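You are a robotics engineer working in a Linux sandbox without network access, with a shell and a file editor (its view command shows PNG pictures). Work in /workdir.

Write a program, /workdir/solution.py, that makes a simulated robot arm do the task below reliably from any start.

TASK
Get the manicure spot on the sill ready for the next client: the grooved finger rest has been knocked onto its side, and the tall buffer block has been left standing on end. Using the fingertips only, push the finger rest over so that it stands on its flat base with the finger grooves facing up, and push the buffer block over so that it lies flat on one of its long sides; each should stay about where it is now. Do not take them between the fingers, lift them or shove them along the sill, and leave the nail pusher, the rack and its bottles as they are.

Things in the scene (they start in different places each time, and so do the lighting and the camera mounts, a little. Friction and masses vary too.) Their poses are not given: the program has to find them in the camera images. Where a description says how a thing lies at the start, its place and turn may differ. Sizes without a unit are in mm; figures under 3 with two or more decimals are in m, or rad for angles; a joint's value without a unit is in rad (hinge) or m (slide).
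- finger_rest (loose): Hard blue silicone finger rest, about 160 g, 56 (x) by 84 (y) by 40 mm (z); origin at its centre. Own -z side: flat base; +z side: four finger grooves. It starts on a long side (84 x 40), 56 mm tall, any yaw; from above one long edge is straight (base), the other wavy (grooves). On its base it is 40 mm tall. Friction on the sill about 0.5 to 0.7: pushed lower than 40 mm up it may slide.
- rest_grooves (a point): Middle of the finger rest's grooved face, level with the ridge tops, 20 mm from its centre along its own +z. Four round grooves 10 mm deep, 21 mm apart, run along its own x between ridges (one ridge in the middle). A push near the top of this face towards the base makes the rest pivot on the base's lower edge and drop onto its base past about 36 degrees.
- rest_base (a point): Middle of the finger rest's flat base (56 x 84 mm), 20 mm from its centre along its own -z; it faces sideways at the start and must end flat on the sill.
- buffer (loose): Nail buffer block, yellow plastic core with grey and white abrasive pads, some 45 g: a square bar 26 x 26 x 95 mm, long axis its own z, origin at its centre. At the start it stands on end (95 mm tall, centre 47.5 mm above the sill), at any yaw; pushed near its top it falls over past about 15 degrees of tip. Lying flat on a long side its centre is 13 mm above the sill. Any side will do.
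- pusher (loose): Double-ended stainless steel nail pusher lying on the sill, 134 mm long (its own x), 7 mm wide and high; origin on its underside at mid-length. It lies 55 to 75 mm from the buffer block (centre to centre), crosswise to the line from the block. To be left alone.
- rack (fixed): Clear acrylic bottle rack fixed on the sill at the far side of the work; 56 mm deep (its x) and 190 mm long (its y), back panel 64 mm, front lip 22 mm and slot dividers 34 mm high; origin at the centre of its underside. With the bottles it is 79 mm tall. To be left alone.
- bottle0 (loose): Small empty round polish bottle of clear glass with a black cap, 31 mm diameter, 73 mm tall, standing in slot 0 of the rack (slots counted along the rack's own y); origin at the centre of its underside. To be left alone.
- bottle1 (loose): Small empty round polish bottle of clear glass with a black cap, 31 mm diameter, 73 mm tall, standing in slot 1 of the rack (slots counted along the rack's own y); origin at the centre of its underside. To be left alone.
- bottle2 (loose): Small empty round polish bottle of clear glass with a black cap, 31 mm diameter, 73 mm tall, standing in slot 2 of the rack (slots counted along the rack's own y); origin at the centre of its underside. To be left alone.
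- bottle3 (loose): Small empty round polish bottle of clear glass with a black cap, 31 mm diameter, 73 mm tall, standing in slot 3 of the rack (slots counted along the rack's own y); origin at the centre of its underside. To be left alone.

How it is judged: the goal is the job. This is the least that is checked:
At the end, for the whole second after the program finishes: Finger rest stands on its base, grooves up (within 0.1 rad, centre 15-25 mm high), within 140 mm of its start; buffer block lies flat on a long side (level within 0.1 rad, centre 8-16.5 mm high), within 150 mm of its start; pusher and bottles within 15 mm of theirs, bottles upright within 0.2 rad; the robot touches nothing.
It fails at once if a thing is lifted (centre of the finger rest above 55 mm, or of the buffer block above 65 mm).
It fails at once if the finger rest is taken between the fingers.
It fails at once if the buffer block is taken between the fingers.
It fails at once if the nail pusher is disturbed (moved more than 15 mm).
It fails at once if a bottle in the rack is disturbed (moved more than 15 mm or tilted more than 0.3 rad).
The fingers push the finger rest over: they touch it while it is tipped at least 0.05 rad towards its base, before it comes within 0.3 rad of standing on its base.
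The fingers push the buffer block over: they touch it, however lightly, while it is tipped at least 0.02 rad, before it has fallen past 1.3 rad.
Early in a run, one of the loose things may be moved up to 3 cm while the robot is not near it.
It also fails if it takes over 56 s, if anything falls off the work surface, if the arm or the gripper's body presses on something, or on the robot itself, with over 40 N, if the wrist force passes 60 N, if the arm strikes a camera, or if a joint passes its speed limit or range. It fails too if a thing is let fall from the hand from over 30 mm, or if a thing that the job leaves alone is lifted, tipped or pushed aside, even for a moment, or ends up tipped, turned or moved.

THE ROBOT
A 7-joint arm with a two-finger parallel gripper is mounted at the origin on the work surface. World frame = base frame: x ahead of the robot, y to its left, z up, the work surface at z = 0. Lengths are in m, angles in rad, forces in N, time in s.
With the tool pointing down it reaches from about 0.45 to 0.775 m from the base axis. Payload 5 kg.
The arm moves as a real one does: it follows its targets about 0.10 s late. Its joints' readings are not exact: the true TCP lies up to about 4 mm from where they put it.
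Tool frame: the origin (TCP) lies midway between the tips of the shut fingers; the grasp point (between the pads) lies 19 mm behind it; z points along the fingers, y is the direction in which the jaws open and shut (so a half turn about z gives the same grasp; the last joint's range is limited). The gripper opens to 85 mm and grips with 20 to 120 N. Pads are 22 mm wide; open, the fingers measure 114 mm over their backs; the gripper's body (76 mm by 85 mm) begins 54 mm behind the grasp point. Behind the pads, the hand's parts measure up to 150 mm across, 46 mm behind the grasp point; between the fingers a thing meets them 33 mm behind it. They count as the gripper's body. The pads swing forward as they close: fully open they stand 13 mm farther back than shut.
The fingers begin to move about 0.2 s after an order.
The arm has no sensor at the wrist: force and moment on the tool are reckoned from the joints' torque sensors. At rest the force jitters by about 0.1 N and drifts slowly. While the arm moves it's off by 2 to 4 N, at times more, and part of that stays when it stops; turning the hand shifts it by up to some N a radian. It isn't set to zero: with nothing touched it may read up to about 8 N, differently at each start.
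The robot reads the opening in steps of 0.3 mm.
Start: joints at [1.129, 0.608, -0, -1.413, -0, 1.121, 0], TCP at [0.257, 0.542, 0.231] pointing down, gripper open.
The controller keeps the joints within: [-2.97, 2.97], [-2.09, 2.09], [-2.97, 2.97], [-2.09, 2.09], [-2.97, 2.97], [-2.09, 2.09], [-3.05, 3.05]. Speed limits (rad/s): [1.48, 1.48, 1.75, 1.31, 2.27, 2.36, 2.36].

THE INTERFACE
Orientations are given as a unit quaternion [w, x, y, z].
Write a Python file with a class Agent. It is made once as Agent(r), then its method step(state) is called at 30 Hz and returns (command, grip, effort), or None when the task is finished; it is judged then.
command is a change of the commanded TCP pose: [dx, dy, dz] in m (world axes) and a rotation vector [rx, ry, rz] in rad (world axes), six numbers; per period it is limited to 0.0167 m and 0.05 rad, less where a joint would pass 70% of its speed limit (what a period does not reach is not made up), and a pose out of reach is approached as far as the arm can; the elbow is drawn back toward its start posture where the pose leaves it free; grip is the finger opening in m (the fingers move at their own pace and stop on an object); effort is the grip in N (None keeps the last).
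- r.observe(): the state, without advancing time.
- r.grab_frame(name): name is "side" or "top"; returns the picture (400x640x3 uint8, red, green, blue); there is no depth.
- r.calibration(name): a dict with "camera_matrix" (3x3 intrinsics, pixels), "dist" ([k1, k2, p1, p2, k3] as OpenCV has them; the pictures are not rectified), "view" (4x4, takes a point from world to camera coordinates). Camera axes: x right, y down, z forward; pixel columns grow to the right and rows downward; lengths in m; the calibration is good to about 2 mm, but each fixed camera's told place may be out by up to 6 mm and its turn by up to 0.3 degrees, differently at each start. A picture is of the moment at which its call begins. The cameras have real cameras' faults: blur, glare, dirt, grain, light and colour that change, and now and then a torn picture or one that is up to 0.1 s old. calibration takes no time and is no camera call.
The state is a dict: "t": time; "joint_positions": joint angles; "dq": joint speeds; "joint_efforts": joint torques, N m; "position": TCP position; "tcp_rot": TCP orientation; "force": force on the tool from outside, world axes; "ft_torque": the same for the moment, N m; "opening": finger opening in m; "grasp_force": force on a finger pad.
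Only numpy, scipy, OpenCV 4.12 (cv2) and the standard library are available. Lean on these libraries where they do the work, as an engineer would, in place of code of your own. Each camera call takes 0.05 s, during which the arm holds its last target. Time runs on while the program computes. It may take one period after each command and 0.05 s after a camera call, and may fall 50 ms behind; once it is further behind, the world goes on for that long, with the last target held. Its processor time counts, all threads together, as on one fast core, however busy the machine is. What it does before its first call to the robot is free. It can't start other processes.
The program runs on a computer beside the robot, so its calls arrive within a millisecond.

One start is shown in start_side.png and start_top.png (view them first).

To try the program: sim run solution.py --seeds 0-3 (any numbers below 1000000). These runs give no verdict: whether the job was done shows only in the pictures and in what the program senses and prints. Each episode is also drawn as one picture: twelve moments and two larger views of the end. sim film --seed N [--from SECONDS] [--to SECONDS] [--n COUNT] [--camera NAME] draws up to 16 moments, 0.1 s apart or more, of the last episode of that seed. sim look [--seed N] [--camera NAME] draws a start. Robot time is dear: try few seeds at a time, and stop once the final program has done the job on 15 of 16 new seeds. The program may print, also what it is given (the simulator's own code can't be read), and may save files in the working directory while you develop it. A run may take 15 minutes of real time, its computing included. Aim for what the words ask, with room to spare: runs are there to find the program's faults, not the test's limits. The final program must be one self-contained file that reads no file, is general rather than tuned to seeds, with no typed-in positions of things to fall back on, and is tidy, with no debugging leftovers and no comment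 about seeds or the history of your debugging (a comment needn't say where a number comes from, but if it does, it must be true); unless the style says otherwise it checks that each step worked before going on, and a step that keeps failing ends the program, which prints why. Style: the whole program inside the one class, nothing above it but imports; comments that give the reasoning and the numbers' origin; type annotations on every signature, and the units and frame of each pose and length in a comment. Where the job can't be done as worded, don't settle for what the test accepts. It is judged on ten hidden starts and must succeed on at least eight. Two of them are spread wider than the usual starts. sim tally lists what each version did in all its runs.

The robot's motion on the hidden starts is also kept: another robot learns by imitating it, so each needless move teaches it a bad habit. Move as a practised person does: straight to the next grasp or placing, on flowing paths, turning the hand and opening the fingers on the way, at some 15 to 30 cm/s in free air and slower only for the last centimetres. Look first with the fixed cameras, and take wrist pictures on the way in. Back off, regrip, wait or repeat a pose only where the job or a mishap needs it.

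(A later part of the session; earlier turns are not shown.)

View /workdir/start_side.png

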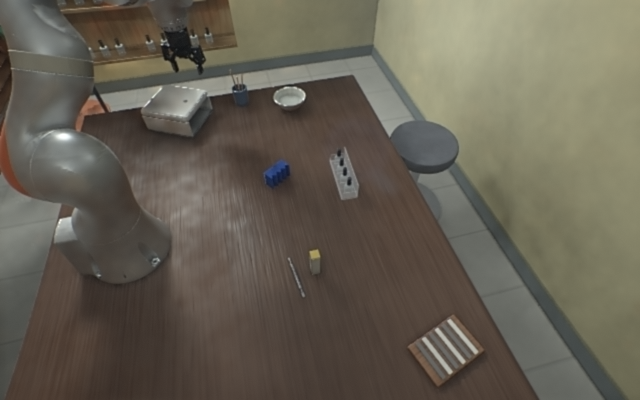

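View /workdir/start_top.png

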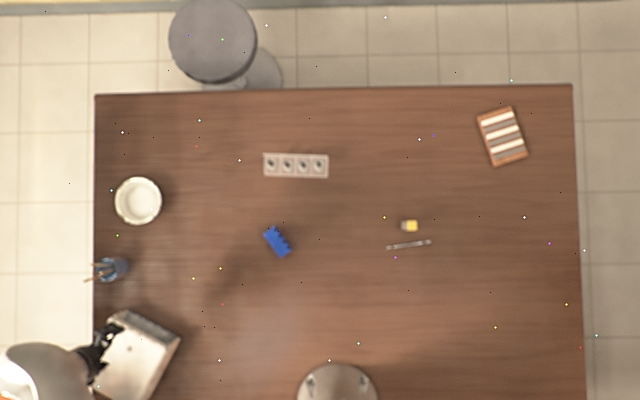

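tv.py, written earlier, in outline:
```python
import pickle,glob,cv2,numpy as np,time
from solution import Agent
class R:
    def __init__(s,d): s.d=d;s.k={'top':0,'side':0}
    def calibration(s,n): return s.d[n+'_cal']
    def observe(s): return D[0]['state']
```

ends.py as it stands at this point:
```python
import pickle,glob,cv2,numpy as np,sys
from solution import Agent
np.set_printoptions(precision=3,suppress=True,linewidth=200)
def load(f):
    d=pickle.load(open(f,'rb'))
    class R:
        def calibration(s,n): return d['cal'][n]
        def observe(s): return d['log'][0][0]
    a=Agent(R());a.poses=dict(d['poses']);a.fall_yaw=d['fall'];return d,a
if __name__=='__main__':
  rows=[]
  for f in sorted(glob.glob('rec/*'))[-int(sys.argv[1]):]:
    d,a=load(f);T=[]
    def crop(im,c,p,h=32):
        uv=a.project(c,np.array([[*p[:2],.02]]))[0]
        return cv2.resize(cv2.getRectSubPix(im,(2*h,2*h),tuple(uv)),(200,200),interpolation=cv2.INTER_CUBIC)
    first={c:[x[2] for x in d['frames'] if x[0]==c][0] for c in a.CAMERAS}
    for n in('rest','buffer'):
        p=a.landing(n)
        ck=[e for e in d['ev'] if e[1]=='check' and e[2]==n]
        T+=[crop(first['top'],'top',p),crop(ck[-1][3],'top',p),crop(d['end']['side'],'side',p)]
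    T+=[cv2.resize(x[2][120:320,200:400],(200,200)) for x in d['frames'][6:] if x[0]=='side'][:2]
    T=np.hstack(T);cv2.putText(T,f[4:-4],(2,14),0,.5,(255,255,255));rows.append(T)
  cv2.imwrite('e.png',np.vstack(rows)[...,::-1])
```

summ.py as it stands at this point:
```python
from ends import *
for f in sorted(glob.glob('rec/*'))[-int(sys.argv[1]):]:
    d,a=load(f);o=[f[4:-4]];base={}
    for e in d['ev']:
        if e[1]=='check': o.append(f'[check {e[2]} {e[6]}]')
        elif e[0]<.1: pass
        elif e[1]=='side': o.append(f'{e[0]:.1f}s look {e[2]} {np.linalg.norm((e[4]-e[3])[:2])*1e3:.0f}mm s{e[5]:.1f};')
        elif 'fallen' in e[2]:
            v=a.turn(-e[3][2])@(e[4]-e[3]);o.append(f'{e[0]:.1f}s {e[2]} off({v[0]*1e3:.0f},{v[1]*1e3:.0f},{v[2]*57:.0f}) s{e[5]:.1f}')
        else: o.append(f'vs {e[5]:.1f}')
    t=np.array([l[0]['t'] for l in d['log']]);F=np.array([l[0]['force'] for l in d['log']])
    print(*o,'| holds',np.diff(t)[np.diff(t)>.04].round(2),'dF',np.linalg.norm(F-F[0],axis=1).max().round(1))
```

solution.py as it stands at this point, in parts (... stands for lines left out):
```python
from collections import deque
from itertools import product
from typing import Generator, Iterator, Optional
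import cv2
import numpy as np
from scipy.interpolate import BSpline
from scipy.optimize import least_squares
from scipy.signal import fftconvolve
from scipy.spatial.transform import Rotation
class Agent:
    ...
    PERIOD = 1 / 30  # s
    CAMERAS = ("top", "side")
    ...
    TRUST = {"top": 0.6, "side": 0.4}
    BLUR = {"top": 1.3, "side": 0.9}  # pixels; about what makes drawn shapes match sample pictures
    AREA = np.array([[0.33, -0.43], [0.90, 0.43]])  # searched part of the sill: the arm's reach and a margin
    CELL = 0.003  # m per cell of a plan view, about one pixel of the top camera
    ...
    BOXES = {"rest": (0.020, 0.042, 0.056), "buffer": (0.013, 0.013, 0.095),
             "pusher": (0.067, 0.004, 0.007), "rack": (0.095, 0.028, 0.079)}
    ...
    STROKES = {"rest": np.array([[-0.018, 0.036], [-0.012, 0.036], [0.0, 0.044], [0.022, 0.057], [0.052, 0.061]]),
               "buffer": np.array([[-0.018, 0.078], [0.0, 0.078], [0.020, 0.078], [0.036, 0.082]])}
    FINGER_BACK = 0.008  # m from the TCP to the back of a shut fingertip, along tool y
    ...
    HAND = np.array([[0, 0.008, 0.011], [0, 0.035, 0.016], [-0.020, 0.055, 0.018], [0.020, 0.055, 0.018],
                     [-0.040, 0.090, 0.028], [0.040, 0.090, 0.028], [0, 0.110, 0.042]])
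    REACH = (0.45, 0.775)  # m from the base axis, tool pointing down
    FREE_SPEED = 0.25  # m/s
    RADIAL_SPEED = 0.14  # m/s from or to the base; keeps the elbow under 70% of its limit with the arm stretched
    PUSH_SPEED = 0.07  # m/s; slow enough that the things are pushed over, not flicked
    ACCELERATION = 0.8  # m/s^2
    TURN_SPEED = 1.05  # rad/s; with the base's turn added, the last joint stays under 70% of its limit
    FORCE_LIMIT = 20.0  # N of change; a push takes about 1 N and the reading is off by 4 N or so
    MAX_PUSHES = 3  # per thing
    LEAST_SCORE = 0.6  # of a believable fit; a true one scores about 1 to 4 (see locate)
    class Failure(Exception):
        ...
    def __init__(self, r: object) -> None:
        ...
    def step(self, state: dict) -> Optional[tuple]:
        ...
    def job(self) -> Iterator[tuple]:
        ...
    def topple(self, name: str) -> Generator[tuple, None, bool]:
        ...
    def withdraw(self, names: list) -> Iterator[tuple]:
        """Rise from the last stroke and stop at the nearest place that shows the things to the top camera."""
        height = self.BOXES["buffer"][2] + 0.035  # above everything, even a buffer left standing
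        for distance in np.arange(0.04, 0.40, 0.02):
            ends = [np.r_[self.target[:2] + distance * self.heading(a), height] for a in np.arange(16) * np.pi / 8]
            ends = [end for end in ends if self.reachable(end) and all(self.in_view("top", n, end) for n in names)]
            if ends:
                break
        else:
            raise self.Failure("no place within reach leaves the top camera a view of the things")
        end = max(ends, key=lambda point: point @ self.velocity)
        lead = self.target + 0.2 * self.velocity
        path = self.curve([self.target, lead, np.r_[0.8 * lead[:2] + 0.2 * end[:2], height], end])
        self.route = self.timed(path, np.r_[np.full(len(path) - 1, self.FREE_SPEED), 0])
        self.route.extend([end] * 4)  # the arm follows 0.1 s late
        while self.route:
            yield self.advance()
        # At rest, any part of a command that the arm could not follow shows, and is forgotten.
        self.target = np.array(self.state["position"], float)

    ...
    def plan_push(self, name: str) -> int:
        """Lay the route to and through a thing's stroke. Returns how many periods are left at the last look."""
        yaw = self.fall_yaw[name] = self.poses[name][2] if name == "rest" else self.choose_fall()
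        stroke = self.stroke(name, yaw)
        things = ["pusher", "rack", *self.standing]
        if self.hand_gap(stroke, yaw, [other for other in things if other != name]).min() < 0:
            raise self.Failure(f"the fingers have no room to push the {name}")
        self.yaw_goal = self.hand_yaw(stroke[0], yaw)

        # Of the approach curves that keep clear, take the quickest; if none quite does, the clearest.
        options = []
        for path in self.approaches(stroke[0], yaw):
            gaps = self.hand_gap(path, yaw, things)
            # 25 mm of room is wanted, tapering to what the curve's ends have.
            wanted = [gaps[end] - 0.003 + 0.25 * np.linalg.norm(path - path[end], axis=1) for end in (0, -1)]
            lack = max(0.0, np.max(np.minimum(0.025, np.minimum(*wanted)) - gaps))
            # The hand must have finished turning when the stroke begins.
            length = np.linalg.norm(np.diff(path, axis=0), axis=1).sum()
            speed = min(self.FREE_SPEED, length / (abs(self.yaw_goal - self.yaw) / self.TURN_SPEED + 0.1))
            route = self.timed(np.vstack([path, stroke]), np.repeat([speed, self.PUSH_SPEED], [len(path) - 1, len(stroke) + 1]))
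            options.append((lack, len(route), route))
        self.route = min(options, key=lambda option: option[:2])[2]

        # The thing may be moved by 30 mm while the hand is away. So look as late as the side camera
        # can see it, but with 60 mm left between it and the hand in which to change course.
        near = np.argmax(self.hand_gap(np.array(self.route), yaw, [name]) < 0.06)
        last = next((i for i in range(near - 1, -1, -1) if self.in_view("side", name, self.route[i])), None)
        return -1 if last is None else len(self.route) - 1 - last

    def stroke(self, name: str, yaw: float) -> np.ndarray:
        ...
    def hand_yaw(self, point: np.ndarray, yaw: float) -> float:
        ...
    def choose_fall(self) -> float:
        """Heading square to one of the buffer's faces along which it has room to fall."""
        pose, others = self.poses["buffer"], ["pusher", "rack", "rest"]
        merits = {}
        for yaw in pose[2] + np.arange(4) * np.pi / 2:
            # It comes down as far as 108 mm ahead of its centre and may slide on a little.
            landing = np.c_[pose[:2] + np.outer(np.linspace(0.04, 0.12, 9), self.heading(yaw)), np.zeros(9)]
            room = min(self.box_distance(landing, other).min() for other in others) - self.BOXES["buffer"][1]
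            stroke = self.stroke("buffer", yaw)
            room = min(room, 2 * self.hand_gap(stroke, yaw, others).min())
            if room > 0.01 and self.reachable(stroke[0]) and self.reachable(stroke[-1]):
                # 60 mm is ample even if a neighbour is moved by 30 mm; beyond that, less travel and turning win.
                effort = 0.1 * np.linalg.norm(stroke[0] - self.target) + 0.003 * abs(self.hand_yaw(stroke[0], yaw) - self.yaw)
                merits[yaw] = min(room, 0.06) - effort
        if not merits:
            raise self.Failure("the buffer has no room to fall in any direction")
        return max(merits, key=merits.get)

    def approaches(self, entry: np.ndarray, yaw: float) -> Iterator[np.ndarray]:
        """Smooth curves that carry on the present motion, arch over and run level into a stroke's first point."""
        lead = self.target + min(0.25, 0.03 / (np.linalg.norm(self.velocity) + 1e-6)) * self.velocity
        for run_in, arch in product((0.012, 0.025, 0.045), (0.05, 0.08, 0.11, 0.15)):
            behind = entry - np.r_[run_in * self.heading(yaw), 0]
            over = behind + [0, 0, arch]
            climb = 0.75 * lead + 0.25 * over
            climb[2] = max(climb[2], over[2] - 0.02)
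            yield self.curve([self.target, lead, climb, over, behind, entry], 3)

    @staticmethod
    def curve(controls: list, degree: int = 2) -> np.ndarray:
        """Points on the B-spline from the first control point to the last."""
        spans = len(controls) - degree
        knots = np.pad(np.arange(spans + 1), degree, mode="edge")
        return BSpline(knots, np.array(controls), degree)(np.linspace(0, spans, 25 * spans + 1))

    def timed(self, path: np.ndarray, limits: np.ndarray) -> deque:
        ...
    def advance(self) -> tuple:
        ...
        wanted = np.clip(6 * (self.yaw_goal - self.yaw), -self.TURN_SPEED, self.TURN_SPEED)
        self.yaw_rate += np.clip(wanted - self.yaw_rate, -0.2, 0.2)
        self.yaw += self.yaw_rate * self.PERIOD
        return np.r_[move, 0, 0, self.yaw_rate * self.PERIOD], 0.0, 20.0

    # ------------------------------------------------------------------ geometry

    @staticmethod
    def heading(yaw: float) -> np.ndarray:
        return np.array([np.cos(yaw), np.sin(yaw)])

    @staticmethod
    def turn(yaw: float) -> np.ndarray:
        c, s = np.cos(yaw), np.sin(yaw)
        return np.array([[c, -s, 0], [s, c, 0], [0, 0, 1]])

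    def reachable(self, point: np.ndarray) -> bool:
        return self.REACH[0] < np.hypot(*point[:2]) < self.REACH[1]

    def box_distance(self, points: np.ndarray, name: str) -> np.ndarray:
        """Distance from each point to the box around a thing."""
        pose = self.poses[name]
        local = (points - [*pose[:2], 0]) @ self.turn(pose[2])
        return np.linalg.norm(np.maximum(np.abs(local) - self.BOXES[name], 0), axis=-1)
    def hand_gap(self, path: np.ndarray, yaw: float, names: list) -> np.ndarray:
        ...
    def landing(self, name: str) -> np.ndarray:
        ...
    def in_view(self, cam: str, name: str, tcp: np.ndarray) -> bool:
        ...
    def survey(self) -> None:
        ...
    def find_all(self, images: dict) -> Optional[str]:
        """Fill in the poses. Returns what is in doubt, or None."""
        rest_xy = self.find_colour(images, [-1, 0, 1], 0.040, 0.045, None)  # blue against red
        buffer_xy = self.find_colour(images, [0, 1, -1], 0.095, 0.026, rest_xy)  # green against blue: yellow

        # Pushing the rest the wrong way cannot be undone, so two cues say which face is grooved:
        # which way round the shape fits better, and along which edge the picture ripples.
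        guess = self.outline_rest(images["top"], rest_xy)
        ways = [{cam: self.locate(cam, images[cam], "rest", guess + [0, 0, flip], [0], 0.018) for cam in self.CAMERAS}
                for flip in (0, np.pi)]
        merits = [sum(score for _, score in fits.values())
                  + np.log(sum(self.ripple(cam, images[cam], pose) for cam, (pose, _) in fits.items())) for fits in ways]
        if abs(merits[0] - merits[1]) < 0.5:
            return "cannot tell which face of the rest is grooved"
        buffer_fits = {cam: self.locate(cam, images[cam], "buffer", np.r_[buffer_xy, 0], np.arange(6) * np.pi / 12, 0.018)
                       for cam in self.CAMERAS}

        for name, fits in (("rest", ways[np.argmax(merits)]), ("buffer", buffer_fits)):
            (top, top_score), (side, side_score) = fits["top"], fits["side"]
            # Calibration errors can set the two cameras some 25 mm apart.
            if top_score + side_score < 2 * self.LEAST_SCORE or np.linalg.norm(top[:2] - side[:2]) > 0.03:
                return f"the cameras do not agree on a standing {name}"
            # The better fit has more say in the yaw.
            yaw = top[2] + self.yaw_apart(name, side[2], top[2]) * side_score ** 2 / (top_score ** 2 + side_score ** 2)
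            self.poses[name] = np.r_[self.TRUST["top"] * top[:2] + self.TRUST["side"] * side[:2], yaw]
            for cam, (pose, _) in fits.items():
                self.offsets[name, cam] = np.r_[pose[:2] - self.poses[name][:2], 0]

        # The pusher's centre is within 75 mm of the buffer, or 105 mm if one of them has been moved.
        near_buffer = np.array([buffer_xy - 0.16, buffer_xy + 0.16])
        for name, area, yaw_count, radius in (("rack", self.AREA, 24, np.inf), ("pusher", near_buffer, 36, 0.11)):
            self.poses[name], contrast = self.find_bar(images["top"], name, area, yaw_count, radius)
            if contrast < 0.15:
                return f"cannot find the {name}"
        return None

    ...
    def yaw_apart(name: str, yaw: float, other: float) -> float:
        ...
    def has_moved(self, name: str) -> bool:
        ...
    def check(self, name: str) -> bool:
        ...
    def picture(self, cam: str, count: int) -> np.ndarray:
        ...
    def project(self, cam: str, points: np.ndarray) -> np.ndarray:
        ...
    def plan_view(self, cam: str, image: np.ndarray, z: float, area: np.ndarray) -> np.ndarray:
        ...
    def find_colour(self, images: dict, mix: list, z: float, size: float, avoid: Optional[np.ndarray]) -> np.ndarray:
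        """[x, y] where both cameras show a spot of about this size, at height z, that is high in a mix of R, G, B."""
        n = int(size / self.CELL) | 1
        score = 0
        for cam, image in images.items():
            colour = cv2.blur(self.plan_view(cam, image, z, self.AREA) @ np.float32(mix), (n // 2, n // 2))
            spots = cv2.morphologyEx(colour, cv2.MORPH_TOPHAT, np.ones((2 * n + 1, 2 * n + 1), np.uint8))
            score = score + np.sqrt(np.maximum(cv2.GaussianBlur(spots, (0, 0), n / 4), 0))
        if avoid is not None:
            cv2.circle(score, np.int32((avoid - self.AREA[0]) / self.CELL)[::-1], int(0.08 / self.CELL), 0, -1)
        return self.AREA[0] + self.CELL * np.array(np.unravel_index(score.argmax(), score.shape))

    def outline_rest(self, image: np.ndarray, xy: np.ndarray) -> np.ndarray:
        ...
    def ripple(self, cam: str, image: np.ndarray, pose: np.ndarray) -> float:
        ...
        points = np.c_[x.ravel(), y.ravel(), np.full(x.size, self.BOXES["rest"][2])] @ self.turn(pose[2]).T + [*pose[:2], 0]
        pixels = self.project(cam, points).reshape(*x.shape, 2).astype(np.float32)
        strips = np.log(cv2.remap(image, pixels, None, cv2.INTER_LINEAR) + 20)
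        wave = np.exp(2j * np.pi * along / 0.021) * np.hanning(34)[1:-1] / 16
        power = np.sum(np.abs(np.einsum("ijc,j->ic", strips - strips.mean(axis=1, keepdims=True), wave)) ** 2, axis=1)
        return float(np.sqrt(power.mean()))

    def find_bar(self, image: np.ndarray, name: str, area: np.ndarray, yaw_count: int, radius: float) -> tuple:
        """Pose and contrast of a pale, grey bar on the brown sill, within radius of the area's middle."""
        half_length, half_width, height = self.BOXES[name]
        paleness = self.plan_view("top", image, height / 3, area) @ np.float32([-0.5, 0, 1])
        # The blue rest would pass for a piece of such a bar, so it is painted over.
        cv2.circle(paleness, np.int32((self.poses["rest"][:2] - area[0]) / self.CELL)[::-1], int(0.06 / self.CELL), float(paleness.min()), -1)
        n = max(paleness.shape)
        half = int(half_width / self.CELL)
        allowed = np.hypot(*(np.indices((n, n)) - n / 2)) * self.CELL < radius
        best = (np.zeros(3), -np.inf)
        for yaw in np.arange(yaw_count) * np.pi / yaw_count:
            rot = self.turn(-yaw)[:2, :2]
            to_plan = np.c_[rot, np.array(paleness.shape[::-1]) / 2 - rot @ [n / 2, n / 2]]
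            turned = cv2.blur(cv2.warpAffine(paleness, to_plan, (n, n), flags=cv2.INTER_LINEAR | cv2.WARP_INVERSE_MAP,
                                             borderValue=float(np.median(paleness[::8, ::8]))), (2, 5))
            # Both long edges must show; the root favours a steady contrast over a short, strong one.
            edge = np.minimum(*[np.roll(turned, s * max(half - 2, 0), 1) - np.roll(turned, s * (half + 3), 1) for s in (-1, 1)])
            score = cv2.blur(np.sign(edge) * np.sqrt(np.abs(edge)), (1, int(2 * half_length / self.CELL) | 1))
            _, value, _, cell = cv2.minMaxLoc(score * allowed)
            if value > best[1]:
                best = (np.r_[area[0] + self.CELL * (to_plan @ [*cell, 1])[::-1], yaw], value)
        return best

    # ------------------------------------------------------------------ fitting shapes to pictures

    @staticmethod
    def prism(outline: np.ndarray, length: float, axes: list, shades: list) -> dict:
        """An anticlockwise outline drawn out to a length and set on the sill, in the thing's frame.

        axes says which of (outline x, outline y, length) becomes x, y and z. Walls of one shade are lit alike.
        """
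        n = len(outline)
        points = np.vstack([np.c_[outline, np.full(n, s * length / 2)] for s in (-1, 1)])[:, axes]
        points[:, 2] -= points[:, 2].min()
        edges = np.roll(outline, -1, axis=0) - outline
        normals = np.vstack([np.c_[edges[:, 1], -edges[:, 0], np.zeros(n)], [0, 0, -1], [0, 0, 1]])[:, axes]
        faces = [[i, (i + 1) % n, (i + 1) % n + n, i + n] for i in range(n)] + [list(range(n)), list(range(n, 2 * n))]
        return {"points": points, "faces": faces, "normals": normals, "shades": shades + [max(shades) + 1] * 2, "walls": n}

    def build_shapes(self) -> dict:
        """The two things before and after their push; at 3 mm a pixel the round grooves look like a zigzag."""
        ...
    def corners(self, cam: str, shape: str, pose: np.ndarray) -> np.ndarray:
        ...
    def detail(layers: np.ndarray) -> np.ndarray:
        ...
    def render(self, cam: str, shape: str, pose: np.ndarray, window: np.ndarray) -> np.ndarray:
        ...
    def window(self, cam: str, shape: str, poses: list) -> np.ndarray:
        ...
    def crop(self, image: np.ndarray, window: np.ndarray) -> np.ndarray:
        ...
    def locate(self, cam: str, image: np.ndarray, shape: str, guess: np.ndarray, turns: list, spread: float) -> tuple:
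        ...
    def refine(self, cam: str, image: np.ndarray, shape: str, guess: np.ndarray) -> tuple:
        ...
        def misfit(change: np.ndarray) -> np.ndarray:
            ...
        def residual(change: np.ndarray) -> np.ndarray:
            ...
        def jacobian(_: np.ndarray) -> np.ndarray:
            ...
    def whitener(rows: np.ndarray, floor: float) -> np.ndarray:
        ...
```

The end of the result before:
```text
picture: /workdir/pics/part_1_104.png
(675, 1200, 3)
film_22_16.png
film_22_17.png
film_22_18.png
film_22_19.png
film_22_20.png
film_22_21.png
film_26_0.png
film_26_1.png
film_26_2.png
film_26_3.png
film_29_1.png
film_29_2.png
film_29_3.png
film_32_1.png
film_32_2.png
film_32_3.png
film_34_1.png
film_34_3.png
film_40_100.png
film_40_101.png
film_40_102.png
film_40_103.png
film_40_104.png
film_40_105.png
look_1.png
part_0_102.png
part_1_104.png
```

```bash
cd /workdir; python3 - <<'E'
s=open('solution.py').read()
def rep(a,b):
    global s
    assert s.count(a)==1,a
    s=s.replace(a,b)
i=s.index("        lead = self.target + min(0.25");j=s.index("    @staticmethod\n    def curve")
s=s[:i]+'''        distance = np.linalg.norm(entry - self.target)
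        lead = self.target + min(0.25, 0.15 * distance / (np.linalg.norm(self.velocity) + 1e-6)) * self.velocity
        # A long way is travelled well above the sill; a short change of course needs no hop.
        for run_in, rise in product((0.012, 0.025, 0.045), (0.0, 0.03, 0.06, 0.10)):
            behind = entry - np.r_[run_in * self.heading(yaw), 0]
            over = behind + [0, 0, min(0.05, 0.25 * distance) + rise]
            climb = 0.75 * lead + 0.25 * over
            climb[2] = max(climb[2], over[2] - 0.02)
            yield self.curve([self.target, lead, climb, over, behind, entry], 3)

'''+s[j:]
rep("but with 60 mm left between it and the hand in which to change course.","but with 50 mm left between it and the hand in which to change course.")
rep("[name]) < 0.06)","[name]) < 0.05)")
rep('''        if self.hand_gap(stroke, yaw, [other for other in things if other != name]).min() < 0:
''','''        # At the knuckles' height the rack's box stands 12 mm out from the bottles, so a little overlap is no contact.
        if self.hand_gap(stroke, yaw, [other for other in things if other != name]).min() < -0.005:
''')
i=s.index("            if room > 0.01 and");j=s.index("        if not merits:")
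s=s[:i]+'''            if room > 0.005:
                # 60 mm is ample even if a neighbour is moved by 30 mm; beyond that, less travel and turning win.
                turn = abs(self.hand_yaw(stroke[0], yaw) - self.yaw)
                effort = 0.1 * np.linalg.norm(stroke[0] - self.target) + 0.003 * turn
                merits[yaw] = min(room, 0.06) - effort - 2 * max(map(self.beyond_reach, stroke[[0, -1]]))
'''+s[j:]
rep('''    def reachable(self, point: np.ndarray) -> bool:
        return self.REACH[0] < np.hypot(*point[:2]) < self.REACH[1]
''','''    def beyond_reach(self, point: np.ndarray) -> float:
        """How far a TCP position lies outside the ring that the arm reaches with the tool down."""
        radius = np.hypot(*point[:2])
        return max(0.0, self.REACH[0] - radius, radius - self.REACH[1])
''')
rep("if self.reachable(end) and all","if not self.beyond_reach(end) and all")
open('solution.py','w').write(s)
E
cat > t6.py <<'E'
from tv import *
import ends
# detector margins
DD=list(D)
for f in sorted(glob.glob('rec/*'))[4:]:
    d=pickle.load(open(f,'rb'));DD.append({**{c+'_cal':d['cal'][c] for c in d['cal']},**{c:[x[2] for x in d['frames'][:6] if x[0]==c] for c in d['cal']}})
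def sc(a,I,mix,z,size):
    n=int(size/a.CELL)|1;score=0
    for cam,image in I.items():
        colour=cv2.blur(a.plan_view(cam,image,z,a.AREA)@np.float32(mix),(n//2,n//2))
        spots=cv2.morphologyEx(colour,cv2.MORPH_TOPHAT,np.ones((2*n+1,2*n+1),np.uint8))
        score=score+np.sqrt(np.maximum(cv2.GaussianBlur(spots,(0,0),n/4),0))
    return score
def blank(a,S,xy,r): cv2.circle(S,np.int32((xy-a.AREA[0])/a.CELL)[::-1],int(r/a.CELL),0,-1)
for d in DD:
    a=Agent(R(d));a.survey();I={c:a.picture(c,3) for c in a.CAMERAS};o=[]
    for n,args in(('rest',([-1,0,1],.04,.045)),('buffer',([0,1,-1],.095,.026))):
        S=sc(a,I,*args)
        if n=='buffer':blank(a,S,a.poses['rest'][:2],.08)
        m=S.max();blank(a,S,a.poses[n][:2],.06);o+=[n,round(float(m),2),round(float(S.max()),2),a.AREA[0]+a.CELL*np.array(np.unravel_index(S.argmax(),S.shape))]
    b=a.poses['buffer'][:2]
    for n,ar,k,r in(('rack',a.AREA,24,9),('pusher',np.array([b-.16,b+.16]),36,.11)):
        p,v=a.find_bar(I['top'],n,ar,k,r)
        c=np.array([[1,1,0],[1,-1,0],[-1,-1,0],[-1,1,0]])*(np.array(a.BOXES[n])+.012)@a.turn(p[2]).T+[*p[:2],a.BOXES[n][2]/3]
        M=cv2.fillPoly(np.zeros((400,640),np.uint8),[np.int32(a.project('top',c)+.5)],1)
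        p2,v2=a.find_bar(np.float32(cv2.inpaint(np.uint8(I['top']),M,5,cv2.INPAINT_TELEA)),n,ar,k,r);o+=[n,round(v,2),round(v2,2)]
    print(*o)
# planner on wide layouts
rng=np.random.default_rng(1);fails={};G=[];Y=[];T=[];nolook=0;late=0
for k in range(300):
    a=Agent(R(D[k%22]));sg=rng.choice([-1,1])
    def pick(sg):
        while 1:
            p=np.array([rng.uniform(.44,.68),sg*rng.uniform(.1,.33),rng.uniform(0,6.28)])
            if .48<np.hypot(*p[:2])<.73 and a.box_distance(np.r_[p[:2],0],'rack')>.08: return p
    a.poses['rack']=np.array([rng.uniform(.66,.8),rng.uniform(-.2,.2),1.57+rng.uniform(-.45,.45)])
    a.poses['rest']=pick(sg);a.poses['buffer']=b=pick(-sg);an=rng.uniform(0,6.28)
    a.poses['pusher']=np.r_[b[:2]+rng.uniform(.055,.075)*a.heading(an),an+1.57]
    a.standing=sorted(a.STROKES,key=lambda n:-a.poses[n][1]);n_=0
    try:
        for n in list(a.standing):
            left=a.plan_push(n);nolook+=left<0;P=[];ye=[]
            while a.route:
                a.advance();P.append(a.target);ye.append(abs(a.yaw-a.yaw_goal))
                if len(a.route)==left and k%2:
                    an=rng.uniform(0,6.28);a.poses[n]=a.poses[n]+[*(.03*a.heading(an)),0];a.plan_push(n);left=-1
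            P=np.array(P);n_+=len(P);s0=a.stroke(n,a.fall_yaw[n])[0];e=np.argmin(np.linalg.norm(P-s0,axis=1))
            G.append([a.hand_gap(P[:e],a.fall_yaw[n],[n]).min(),a.hand_gap(P,a.fall_yaw[n],['rack','pusher']).min(),P[:,2].min(),np.hypot(P[:,0],P[:,1]).min()]);Y.append(ye[min(e+4,len(P)-1)])
            a.standing.remove(n)
        n_+=len(list(a.withdraw([n])));T.append(n_/30)
    except a.Failure as x: fails[str(x)]=fails.get(str(x),0)+1
print(fails,nolook,np.percentile(G,[0,1,5,50],axis=0),np.percentile(Y,[50,95,100]),np.percentile(T,[0,50,100]),sep='\n')
E
OPENBLAS_NUM_THREADS=1 python3 t6.py
```

```text
rest 1.42 1.08 [0.591 0.101] buffer 1.03 0.39 [0.441 0.29 ] rack 0.29 0.29 pusher 0.62 0.13
rest 1.85 0.93 [ 0.546 -0.163] buffer 1.0 0.34 [ 0.837 -0.43 ] rack 0.35 0.15 pusher 0.53 0.11
rest 1.82 0.92 [0.744 0.02 ] buffer 0.61 0.34 [0.525 0.104] rack 0.33 0.17 pusher 0.59 0.12
rest 1.75 0.87 [0.744 0.044] buffer 1.08 0.38 [ 0.837 -0.43 ] rack 0.33 0.17 pusher 0.51 0.15
rest 1.66 1.06 [0.531 0.128] buffer 1.12 0.42 [ 0.846 -0.43 ] rack 0.29 0.15 pusher 0.53 0.19
rest 1.86 0.83 [ 0.591 -0.199] buffer 0.74 0.45 [ 0.465 -0.193] rack 0.33 0.26 pusher 0.55 0.14
rest 1.73 1.0 [0.543 0.269] buffer 1.15 0.44 [0.405 0.365] rack 0.37 0.25 pusher 0.58 0.18
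rest 2.01 1.05 [ 0.708 -0.025] buffer 0.69 0.42 [0.393 0.386] rack 0.33 0.15 pusher 0.63 0.14
rest 1.75 1.09 [ 0.723 -0.115] buffer 1.0 0.49 [0.396 0.359] rack 0.36 0.17 pusher 0.6 0.18
rest 1.72 0.89 [ 0.705 -0.028] buffer 1.11 0.35 [0.372 0.368] rack 0.44 0.13 pusher 0.52 0.14
rest 1.74 0.95 [0.708 0.191] buffer 0.7 0.42 [ 0.33 -0.37] rack 0.43 0.26 pusher 0.51 0.17
rest 1.11 0.85 [0.525 0.128] buffer 0.82 0.34 [ 0.834 -0.43 ] rack 0.26 0.14 pusher 0.46 0.13
rest 1.89 0.82 [ 0.708 -0.103] buffer 1.08 0.38 [ 0.837 -0.424] rack 0.38 0.16 pusher 0.61 0.11
rest 1.89 0.79 [ 0.567 -0.166] buffer 0.93 0.39 [ 0.849 -0.43 ] rack 0.35 0.18 pusher 0.48 0.1
rest 1.71 0.93 [0.549 0.263] buffer 1.08 0.34 [0.387 0.398] rack 0.31 0.26 pusher 0.54 0.17
rest 1.67 0.84 [ 0.573 -0.133] buffer 0.91 0.34 [ 0.84 -0.43] rack 0.33 0.17 pusher 0.5 0.12
rest 1.77 0.91 [ 0.546 -0.235] buffer 0.73 0.34 [ 0.849 -0.43 ] rack 0.31 0.17 pusher 0.49 0.11
rest 1.74 1.02 [0.669 0.188] buffer 0.93 0.44 [0.6   0.404] rack 0.42 0.19 pusher 0.5 0.14
rest 1.55 0.97 [ 0.555 -0.166] buffer 0.74 0.31 [0.549 0.077] rack 0.39 0.16 pusher 0.52 0.11
rest 1.82 0.98 [0.741 0.023] buffer 1.02 0.35 [ 0.543 -0.139] rack 0.32 0.14 pusher 0.48 0.17
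rest 1.83 0.93 [ 0.6   -0.154] buffer 0.7 0.31 [ 0.84  -0.421] rack 0.37 0.23 pusher 0.59 0.12
rest 1.72 0.96 [ 0.708 -0.046] buffer 0.97 0.44 [ 0.594 -0.172] rack 0.37 0.2 pusher 0.49 0.17
rest 1.65 1.04 [0.582 0.17 ] buffer 1.14 0.41 [ 0.834 -0.43 ] rack 0.41 0.17 pusher 0.49 0.16
rest 1.79 0.88 [0.765 0.08 ] buffer 0.99 0.36 [ 0.84 -0.43] rack 0.35 0.14 pusher 0.62 0.11
rest 1.71 0.89 [ 0.741 -0.07 ] buffer 0.98 0.36 [ 0.846 -0.43 ] rack 0.26 0.16 pusher 0.47 0.14
rest 1.83 0.86 [ 0.78  -0.016] buffer 0.75 0.38 [ 0.84  -0.415] rack 0.32 0.16 pusher 0.61 0.11
rest 1.58 0.93 [ 0.726 -0.085] buffer 0.72 0.33 [ 0.624 -0.16 ] rack 0.36 0.17 pusher 0.47 0.14
rest 1.29 0.99 [0.573 0.212] buffer 0.81 0.34 [ 0.846 -0.43 ] rack 0.24 0.15 pusher 0.46 0.17
{}
0
[[0.015 0.003 0.036 0.412]
 [0.015 0.02  0.036 0.437]
 [0.015 0.044 0.036 0.459]
 [0.017 0.078 0.049 0.542]]
[0.    0.006 0.077]
[6.2   7.433 9.267]
```

```bash
cd /workdir; python3 - <<'E'
s=open('solution.py').read()
i=s.index("    def find_bar");j=s.index("    # ------------------------------------------------------------------ fitting")
s=s[:i]+'''    def find_bar(self, image: np.ndarray, name: str, area: np.ndarray, yaw_count: int, radius: float) -> tuple:
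        """Pose and contrast of a pale, grey bar on the brown sill, within radius of the area's middle."""
        half_length, half_width, height = self.BOXES[name]
        view = self.plan_view("top", image, height / 2, area)
        paleness = view @ np.float32([-0.5, 0, 1])
        specks = cv2.morphologyEx(cv2.blur(view[..., 1], (3, 3)), cv2.MORPH_BLACKHAT, np.ones((9, 9), np.uint8))
        usable = np.ones_like(paleness)  # the blue rest would pass for a piece of such a bar
        cv2.circle(usable, self.cell(self.poses["rest"][:2], area), int(0.06 / self.CELL), 0, -1)
        maps = cv2.merge([paleness, cv2.dilate(specks, np.ones((5, 5), np.uint8)), usable])
        n, half = max(paleness.shape), int(half_width / self.CELL)
        allowed = np.hypot(*(np.indices((n, n)) - n / 2)) * self.CELL < radius
        best = (np.zeros(3), -np.inf)
        for yaw in np.arange(yaw_count) * np.pi / yaw_count:
            # Turn the maps so that a bar of this yaw runs down the columns.
            rot = self.turn(-yaw)[:2, :2]
            to_plan = np.c_[rot, np.array(paleness.shape[::-1]) / 2 - rot @ [n / 2, n / 2]]
            pale, dark, valid = cv2.split(cv2.warpAffine(maps, to_plan, (n, n), flags=cv2.INTER_LINEAR | cv2.WARP_INVERSE_MAP,
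                                                         borderMode=cv2.BORDER_REPLICATE))
            pale = cv2.blur(pale, (2, 5))
            # Both long edges must show; the root favours a steady contrast over a short, strong one.
            edge = np.minimum(*[np.roll(pale, s * max(half - 2, 0), 1) - np.roll(pale, s * (half + 3), 1) for s in (-1, 1)])
            score = cv2.blur(valid * np.sign(edge) * np.sqrt(np.abs(edge)), (1, int(2 * half_length / self.CELL) | 1))
            if name == "rack":
                # Glare can look like the rack's outline, but not like its row of four black caps, 45 mm apart.
                caps = [np.roll(dark, round(k * 0.045 / self.CELL), 0) for k in (-1.5, -0.5, 0.5, 1.5)]
                score = (score + np.sqrt(np.min(caps, axis=0))) / 2
            _, value, _, cell = cv2.minMaxLoc(score * allowed)
            if value > best[1]:
                best = (np.r_[area[0] + self.CELL * (to_plan @ [*cell, 1])[::-1], yaw], value)
        return best

    def cell(self, xy: np.ndarray, area: np.ndarray) -> np.ndarray:
        """[column, row] of a world point in the plan view of an area."""
        return np.int32((xy - area[0]) / self.CELL)[::-1]

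'''+s[j:]
s=s.replace("cv2.circle(score, np.int32((avoid - self.AREA[0]) / self.CELL)[::-1], int(0.08","cv2.circle(score, self.cell(avoid, self.AREA), int(0.08")
s=s.replace("maps, to_plan, (n, n), flags=cv2.INTER_LINEAR | cv2.WARP_INVERSE_MAP,\n                                                         borderMode=cv2.BORDER_REPLICATE))","maps, to_plan, (n, n), flags=cv2.INTER_LINEAR | cv2.WARP_INVERSE_MAP,\n                                                         borderValue=(float(paleness.mean()), 0, 0)))")
s=s.replace('(("rack", self.AREA, 24, np.inf)','(("rack", self.AREA, 24, np.inf)')
open('solution.py','w').write(s)
t=open('t6.py').read();t=t[:t.index('# planner')].replace("print(*o)","print(*o[8:],a.poses['rack'])");open('t7.py','w').write(t)
E
OPENBLAS_NUM_THREADS=1 python3 t7.py; OPENBLAS_NUM_THREADS=1 python3 tv.py | grep merit | awk '{print $(NF-3)}' | xargs
```

View /workdir/o.png

```text
rack 0.36 0.14 pusher 0.62 0.13 [0.751 0.054 1.44 ]
rack 0.47 0.14 pusher 0.53 0.11 [ 0.678 -0.012  1.44 ]
rack 0.48 0.17 pusher 0.59 0.12 [0.742 0.089 1.833]
rack 0.49 0.14 pusher 0.51 0.15 [0.723 0.112 1.963]
rack 0.47 0.2 pusher 0.53 0.18 [0.784 0.082 1.833]
rack 0.49 0.18 pusher 0.55 0.14 [ 0.78  -0.014  1.309]
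rack 0.53 0.24 pusher 0.58 0.18 [0.762 0.    1.702]
rack 0.48 0.15 pusher 0.63 0.14 [0.71  0.044 1.571]
rack 0.52 0.17 pusher 0.6 0.18 [ 0.737 -0.059  1.309]
rack 0.52 0.13 pusher 0.52 0.14 [ 0.705 -0.019  1.309]
rack 0.51 0.22 pusher 0.51 0.17 [0.713 0.183 1.44 ]
rack 0.37 0.11 pusher 0.46 0.13 [ 0.705 -0.162  1.178]
rack 0.49 0.17 pusher 0.61 0.11 [ 0.708 -0.098  1.702]
rack 0.47 0.19 pusher 0.48 0.1 [ 0.747 -0.059  1.833]
rack 0.47 0.19 pusher 0.54 0.17 [ 0.734 -0.099  1.178]
rack 0.45 0.16 pusher 0.5 0.12 [0.711 0.066 1.702]
rack 0.49 0.14 pusher 0.48 0.11 [0.78  0.123 1.963]
rack 0.54 0.21 pusher 0.5 0.14 [0.671 0.164 1.702]
rack 0.51 0.14 pusher 0.52 0.11 [ 0.715 -0.06   1.44 ]
rack 0.47 0.14 pusher 0.48 0.17 [0.73  0.089 1.833]
rack 0.52 0.18 pusher 0.59 0.12 [0.723 0.04  1.702]
rack 0.47 0.21 pusher 0.49 0.17 [ 0.713 -0.023  1.44 ]
rack 0.49 0.18 pusher 0.49 0.16 [0.685 0.011 1.702]
rack 0.5 0.14 pusher 0.62 0.11 [0.748 0.044 1.178]
rack 0.42 0.14 pusher 0.47 0.14 [ 0.744 -0.039  1.44 ]
rack 0.48 0.16 pusher 0.61 0.11 [0.788 0.015 1.309]
rack 0.51 0.15 pusher 0.48 0.14 [ 0.73  -0.063  1.309]
rack 0.41 0.15 pusher 0.46 0.16 [0.749 0.021 1.44 ]
0.59 0.31 0.29 0.29 0.29 0.29 0.29 0.31 0.3 0.29 0.29 0.28 0.29 0.27 0.26 0.27 0.27 0.28 0.3 0.28 0.31 0.3
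```

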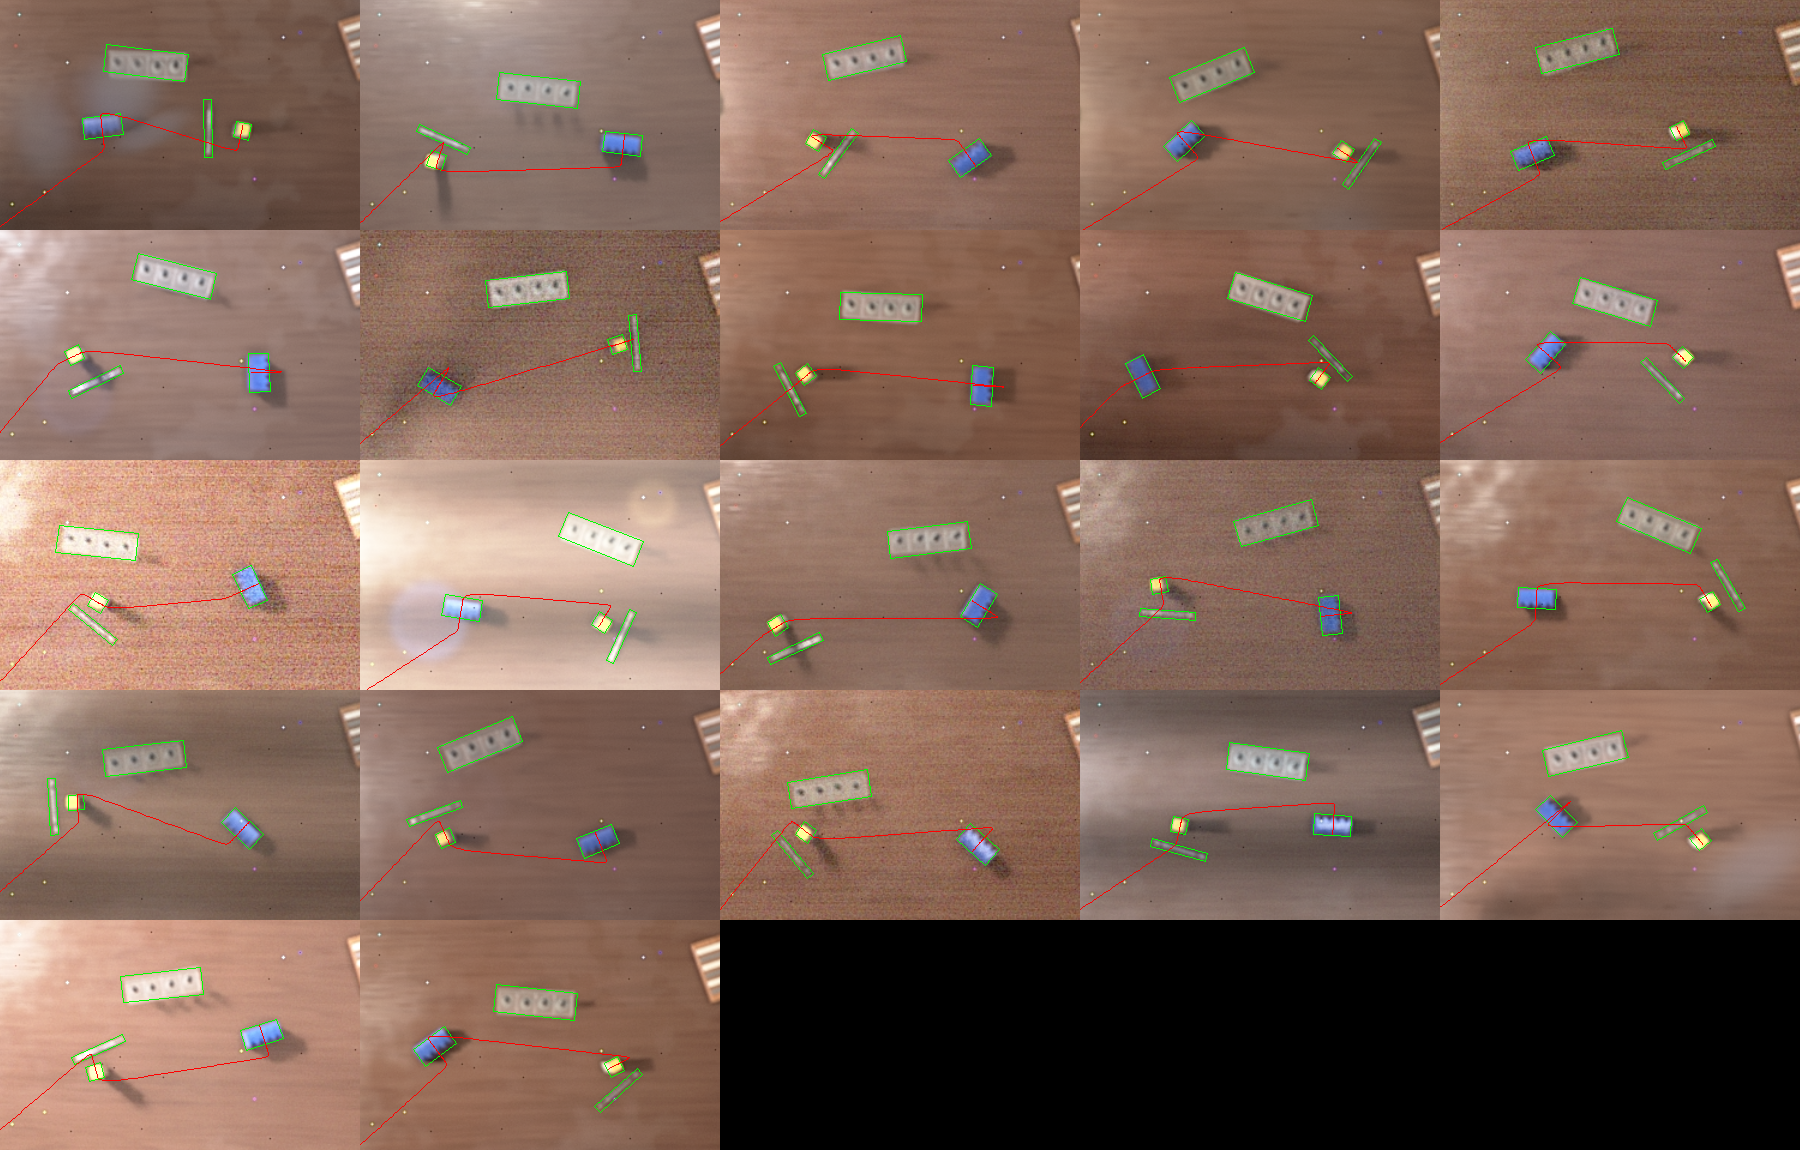

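```bash
cd /workdir; sed -i 's/if contrast < 0.15:/if contrast < 0.2:  # true ones give 0.35 to 0.65/' solution.py
for m in 1 -1; do cat solution.py rec_tail.py > dev.py; cat >> dev.py <<E
_B=Agent
class Agent(_B):
    def stroke(s,n,yaw): return super().stroke(n,yaw)+$m*np.r_[.008*s.heading(yaw)+.007*s.heading(yaw+1.57),-.002]
E
sim run dev.py --seeds $((111+m)) | grep -v -e drawn -e printed; done
cat solution.py rec_tail.py > dev.py; cat >> dev.py <<E
_B=Agent
class Agent(_B):
    tried=set()
    def check(s,n): s.tried.add(n); return super().check(n)
    def stroke(s,n,yaw): return super().stroke(n,yaw)+[0,0,0 if n in s.tried else .035]
E
sim run dev.py --seeds 113 | grep -v -e drawn -e printed;  python3 summ.py 3; python3 ends.py 3; sim tally | tail -4
```

View /workdir/e.png

```text
seed 112: ran (9.07 s, 0.07 s of it while the program computed)
  peaks (forces smoothed over 0.04 s; joint_speed as a share of its limit): {'wrist_N': 3.66, 'joint_speed': 0.52}
    Done: the rest stands on its base and the buffer lies flat.
    rec 063551e6
1 run
seed 110: ran (9.1 s, 0.12 s of it while the program computed)
  peaks (forces smoothed over 0.04 s; joint_speed as a share of its limit): {'wrist_N': 4.21, 'joint_speed': 0.56}
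    Done: the rest stands on its base and the buffer lies flat.
    rec 063616a9
1 run
seed 113: ran (16.28 s, 0.18 s of it while the program computed)
  peaks (forces smoothed over 0.04 s; joint_speed as a share of its limit): {'wrist_N': 4.09, 'joint_speed': 0.59}
    The rest is still standing.
    The buffer is still standing.
    Done: the rest stands on its base and the buffer lies flat.
    rec 063656c8
1 run
063551e6 1.8s look rest 0mm s2.0; 4.6s fallen rest off(2,4,-0) s1.8 vs 0.4 [check rest True] 5.2s look buffer 0mm s2.6; 7.6s fallen buffer off(-2,-4,-3) s1.4 vs 0.2 [check buffer True] | holds [0.41 0.08 0.08 0.08] dF 5.0
063616a9 2.2s look buffer 0mm s1.7; 4.4s fallen buffer off(-1,0,1) s3.9 vs 0.6 [check buffer True] 4.8s look rest 25mm s2.0; 4.8s look rest 25mm s2.0; 7.7s fallen rest off(4,1,-1) s2.8 vs 0.5 [check rest True] | holds [0.45 0.08 0.08 0.13] dF 6.6
063656c8 2.4s look rest 0mm s1.0; 4.8s fallen rest off(-7,17,-0) s0.1 vs 2.8 4.8s fallen rest off(-58,9,0) s0.5 vs 2.9 [check rest True] 9.0s fallen rest off(3,4,1) s2.7 vs 0.4 [check rest True] 9.4s look buffer 0mm s2.5; 11.3s fallen buffer off(-32,-11,0) s0.4 vs 4.5 11.3s fallen buffer off(-49,-78,-10) s0.7 vs 4.7 [check buffer True] 14.8s fallen buffer off(-1,1,0) s2.6 vs 1.1 [check buffer True] | holds [0.46 0.08 0.29 0.08 0.08 0.23] dF 6.3
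version 9, dev.py: 1 runs, on seeds 112; peak wrist force 4 N, highest fall 10 mm, largest shift of a thing to be left alone 0 mm
version 10, dev.py: 1 runs, on seeds 110; peak wrist force 4 N, highest fall 12 mm, largest shift of a thing to be left alone 0 mm
version 11, dev.py: 1 runs, on seeds 113; peak wrist force 4 N, highest fall 12 mm, largest shift of a thing to be left alone 0 mm
The program as it stands hasn't run.
```

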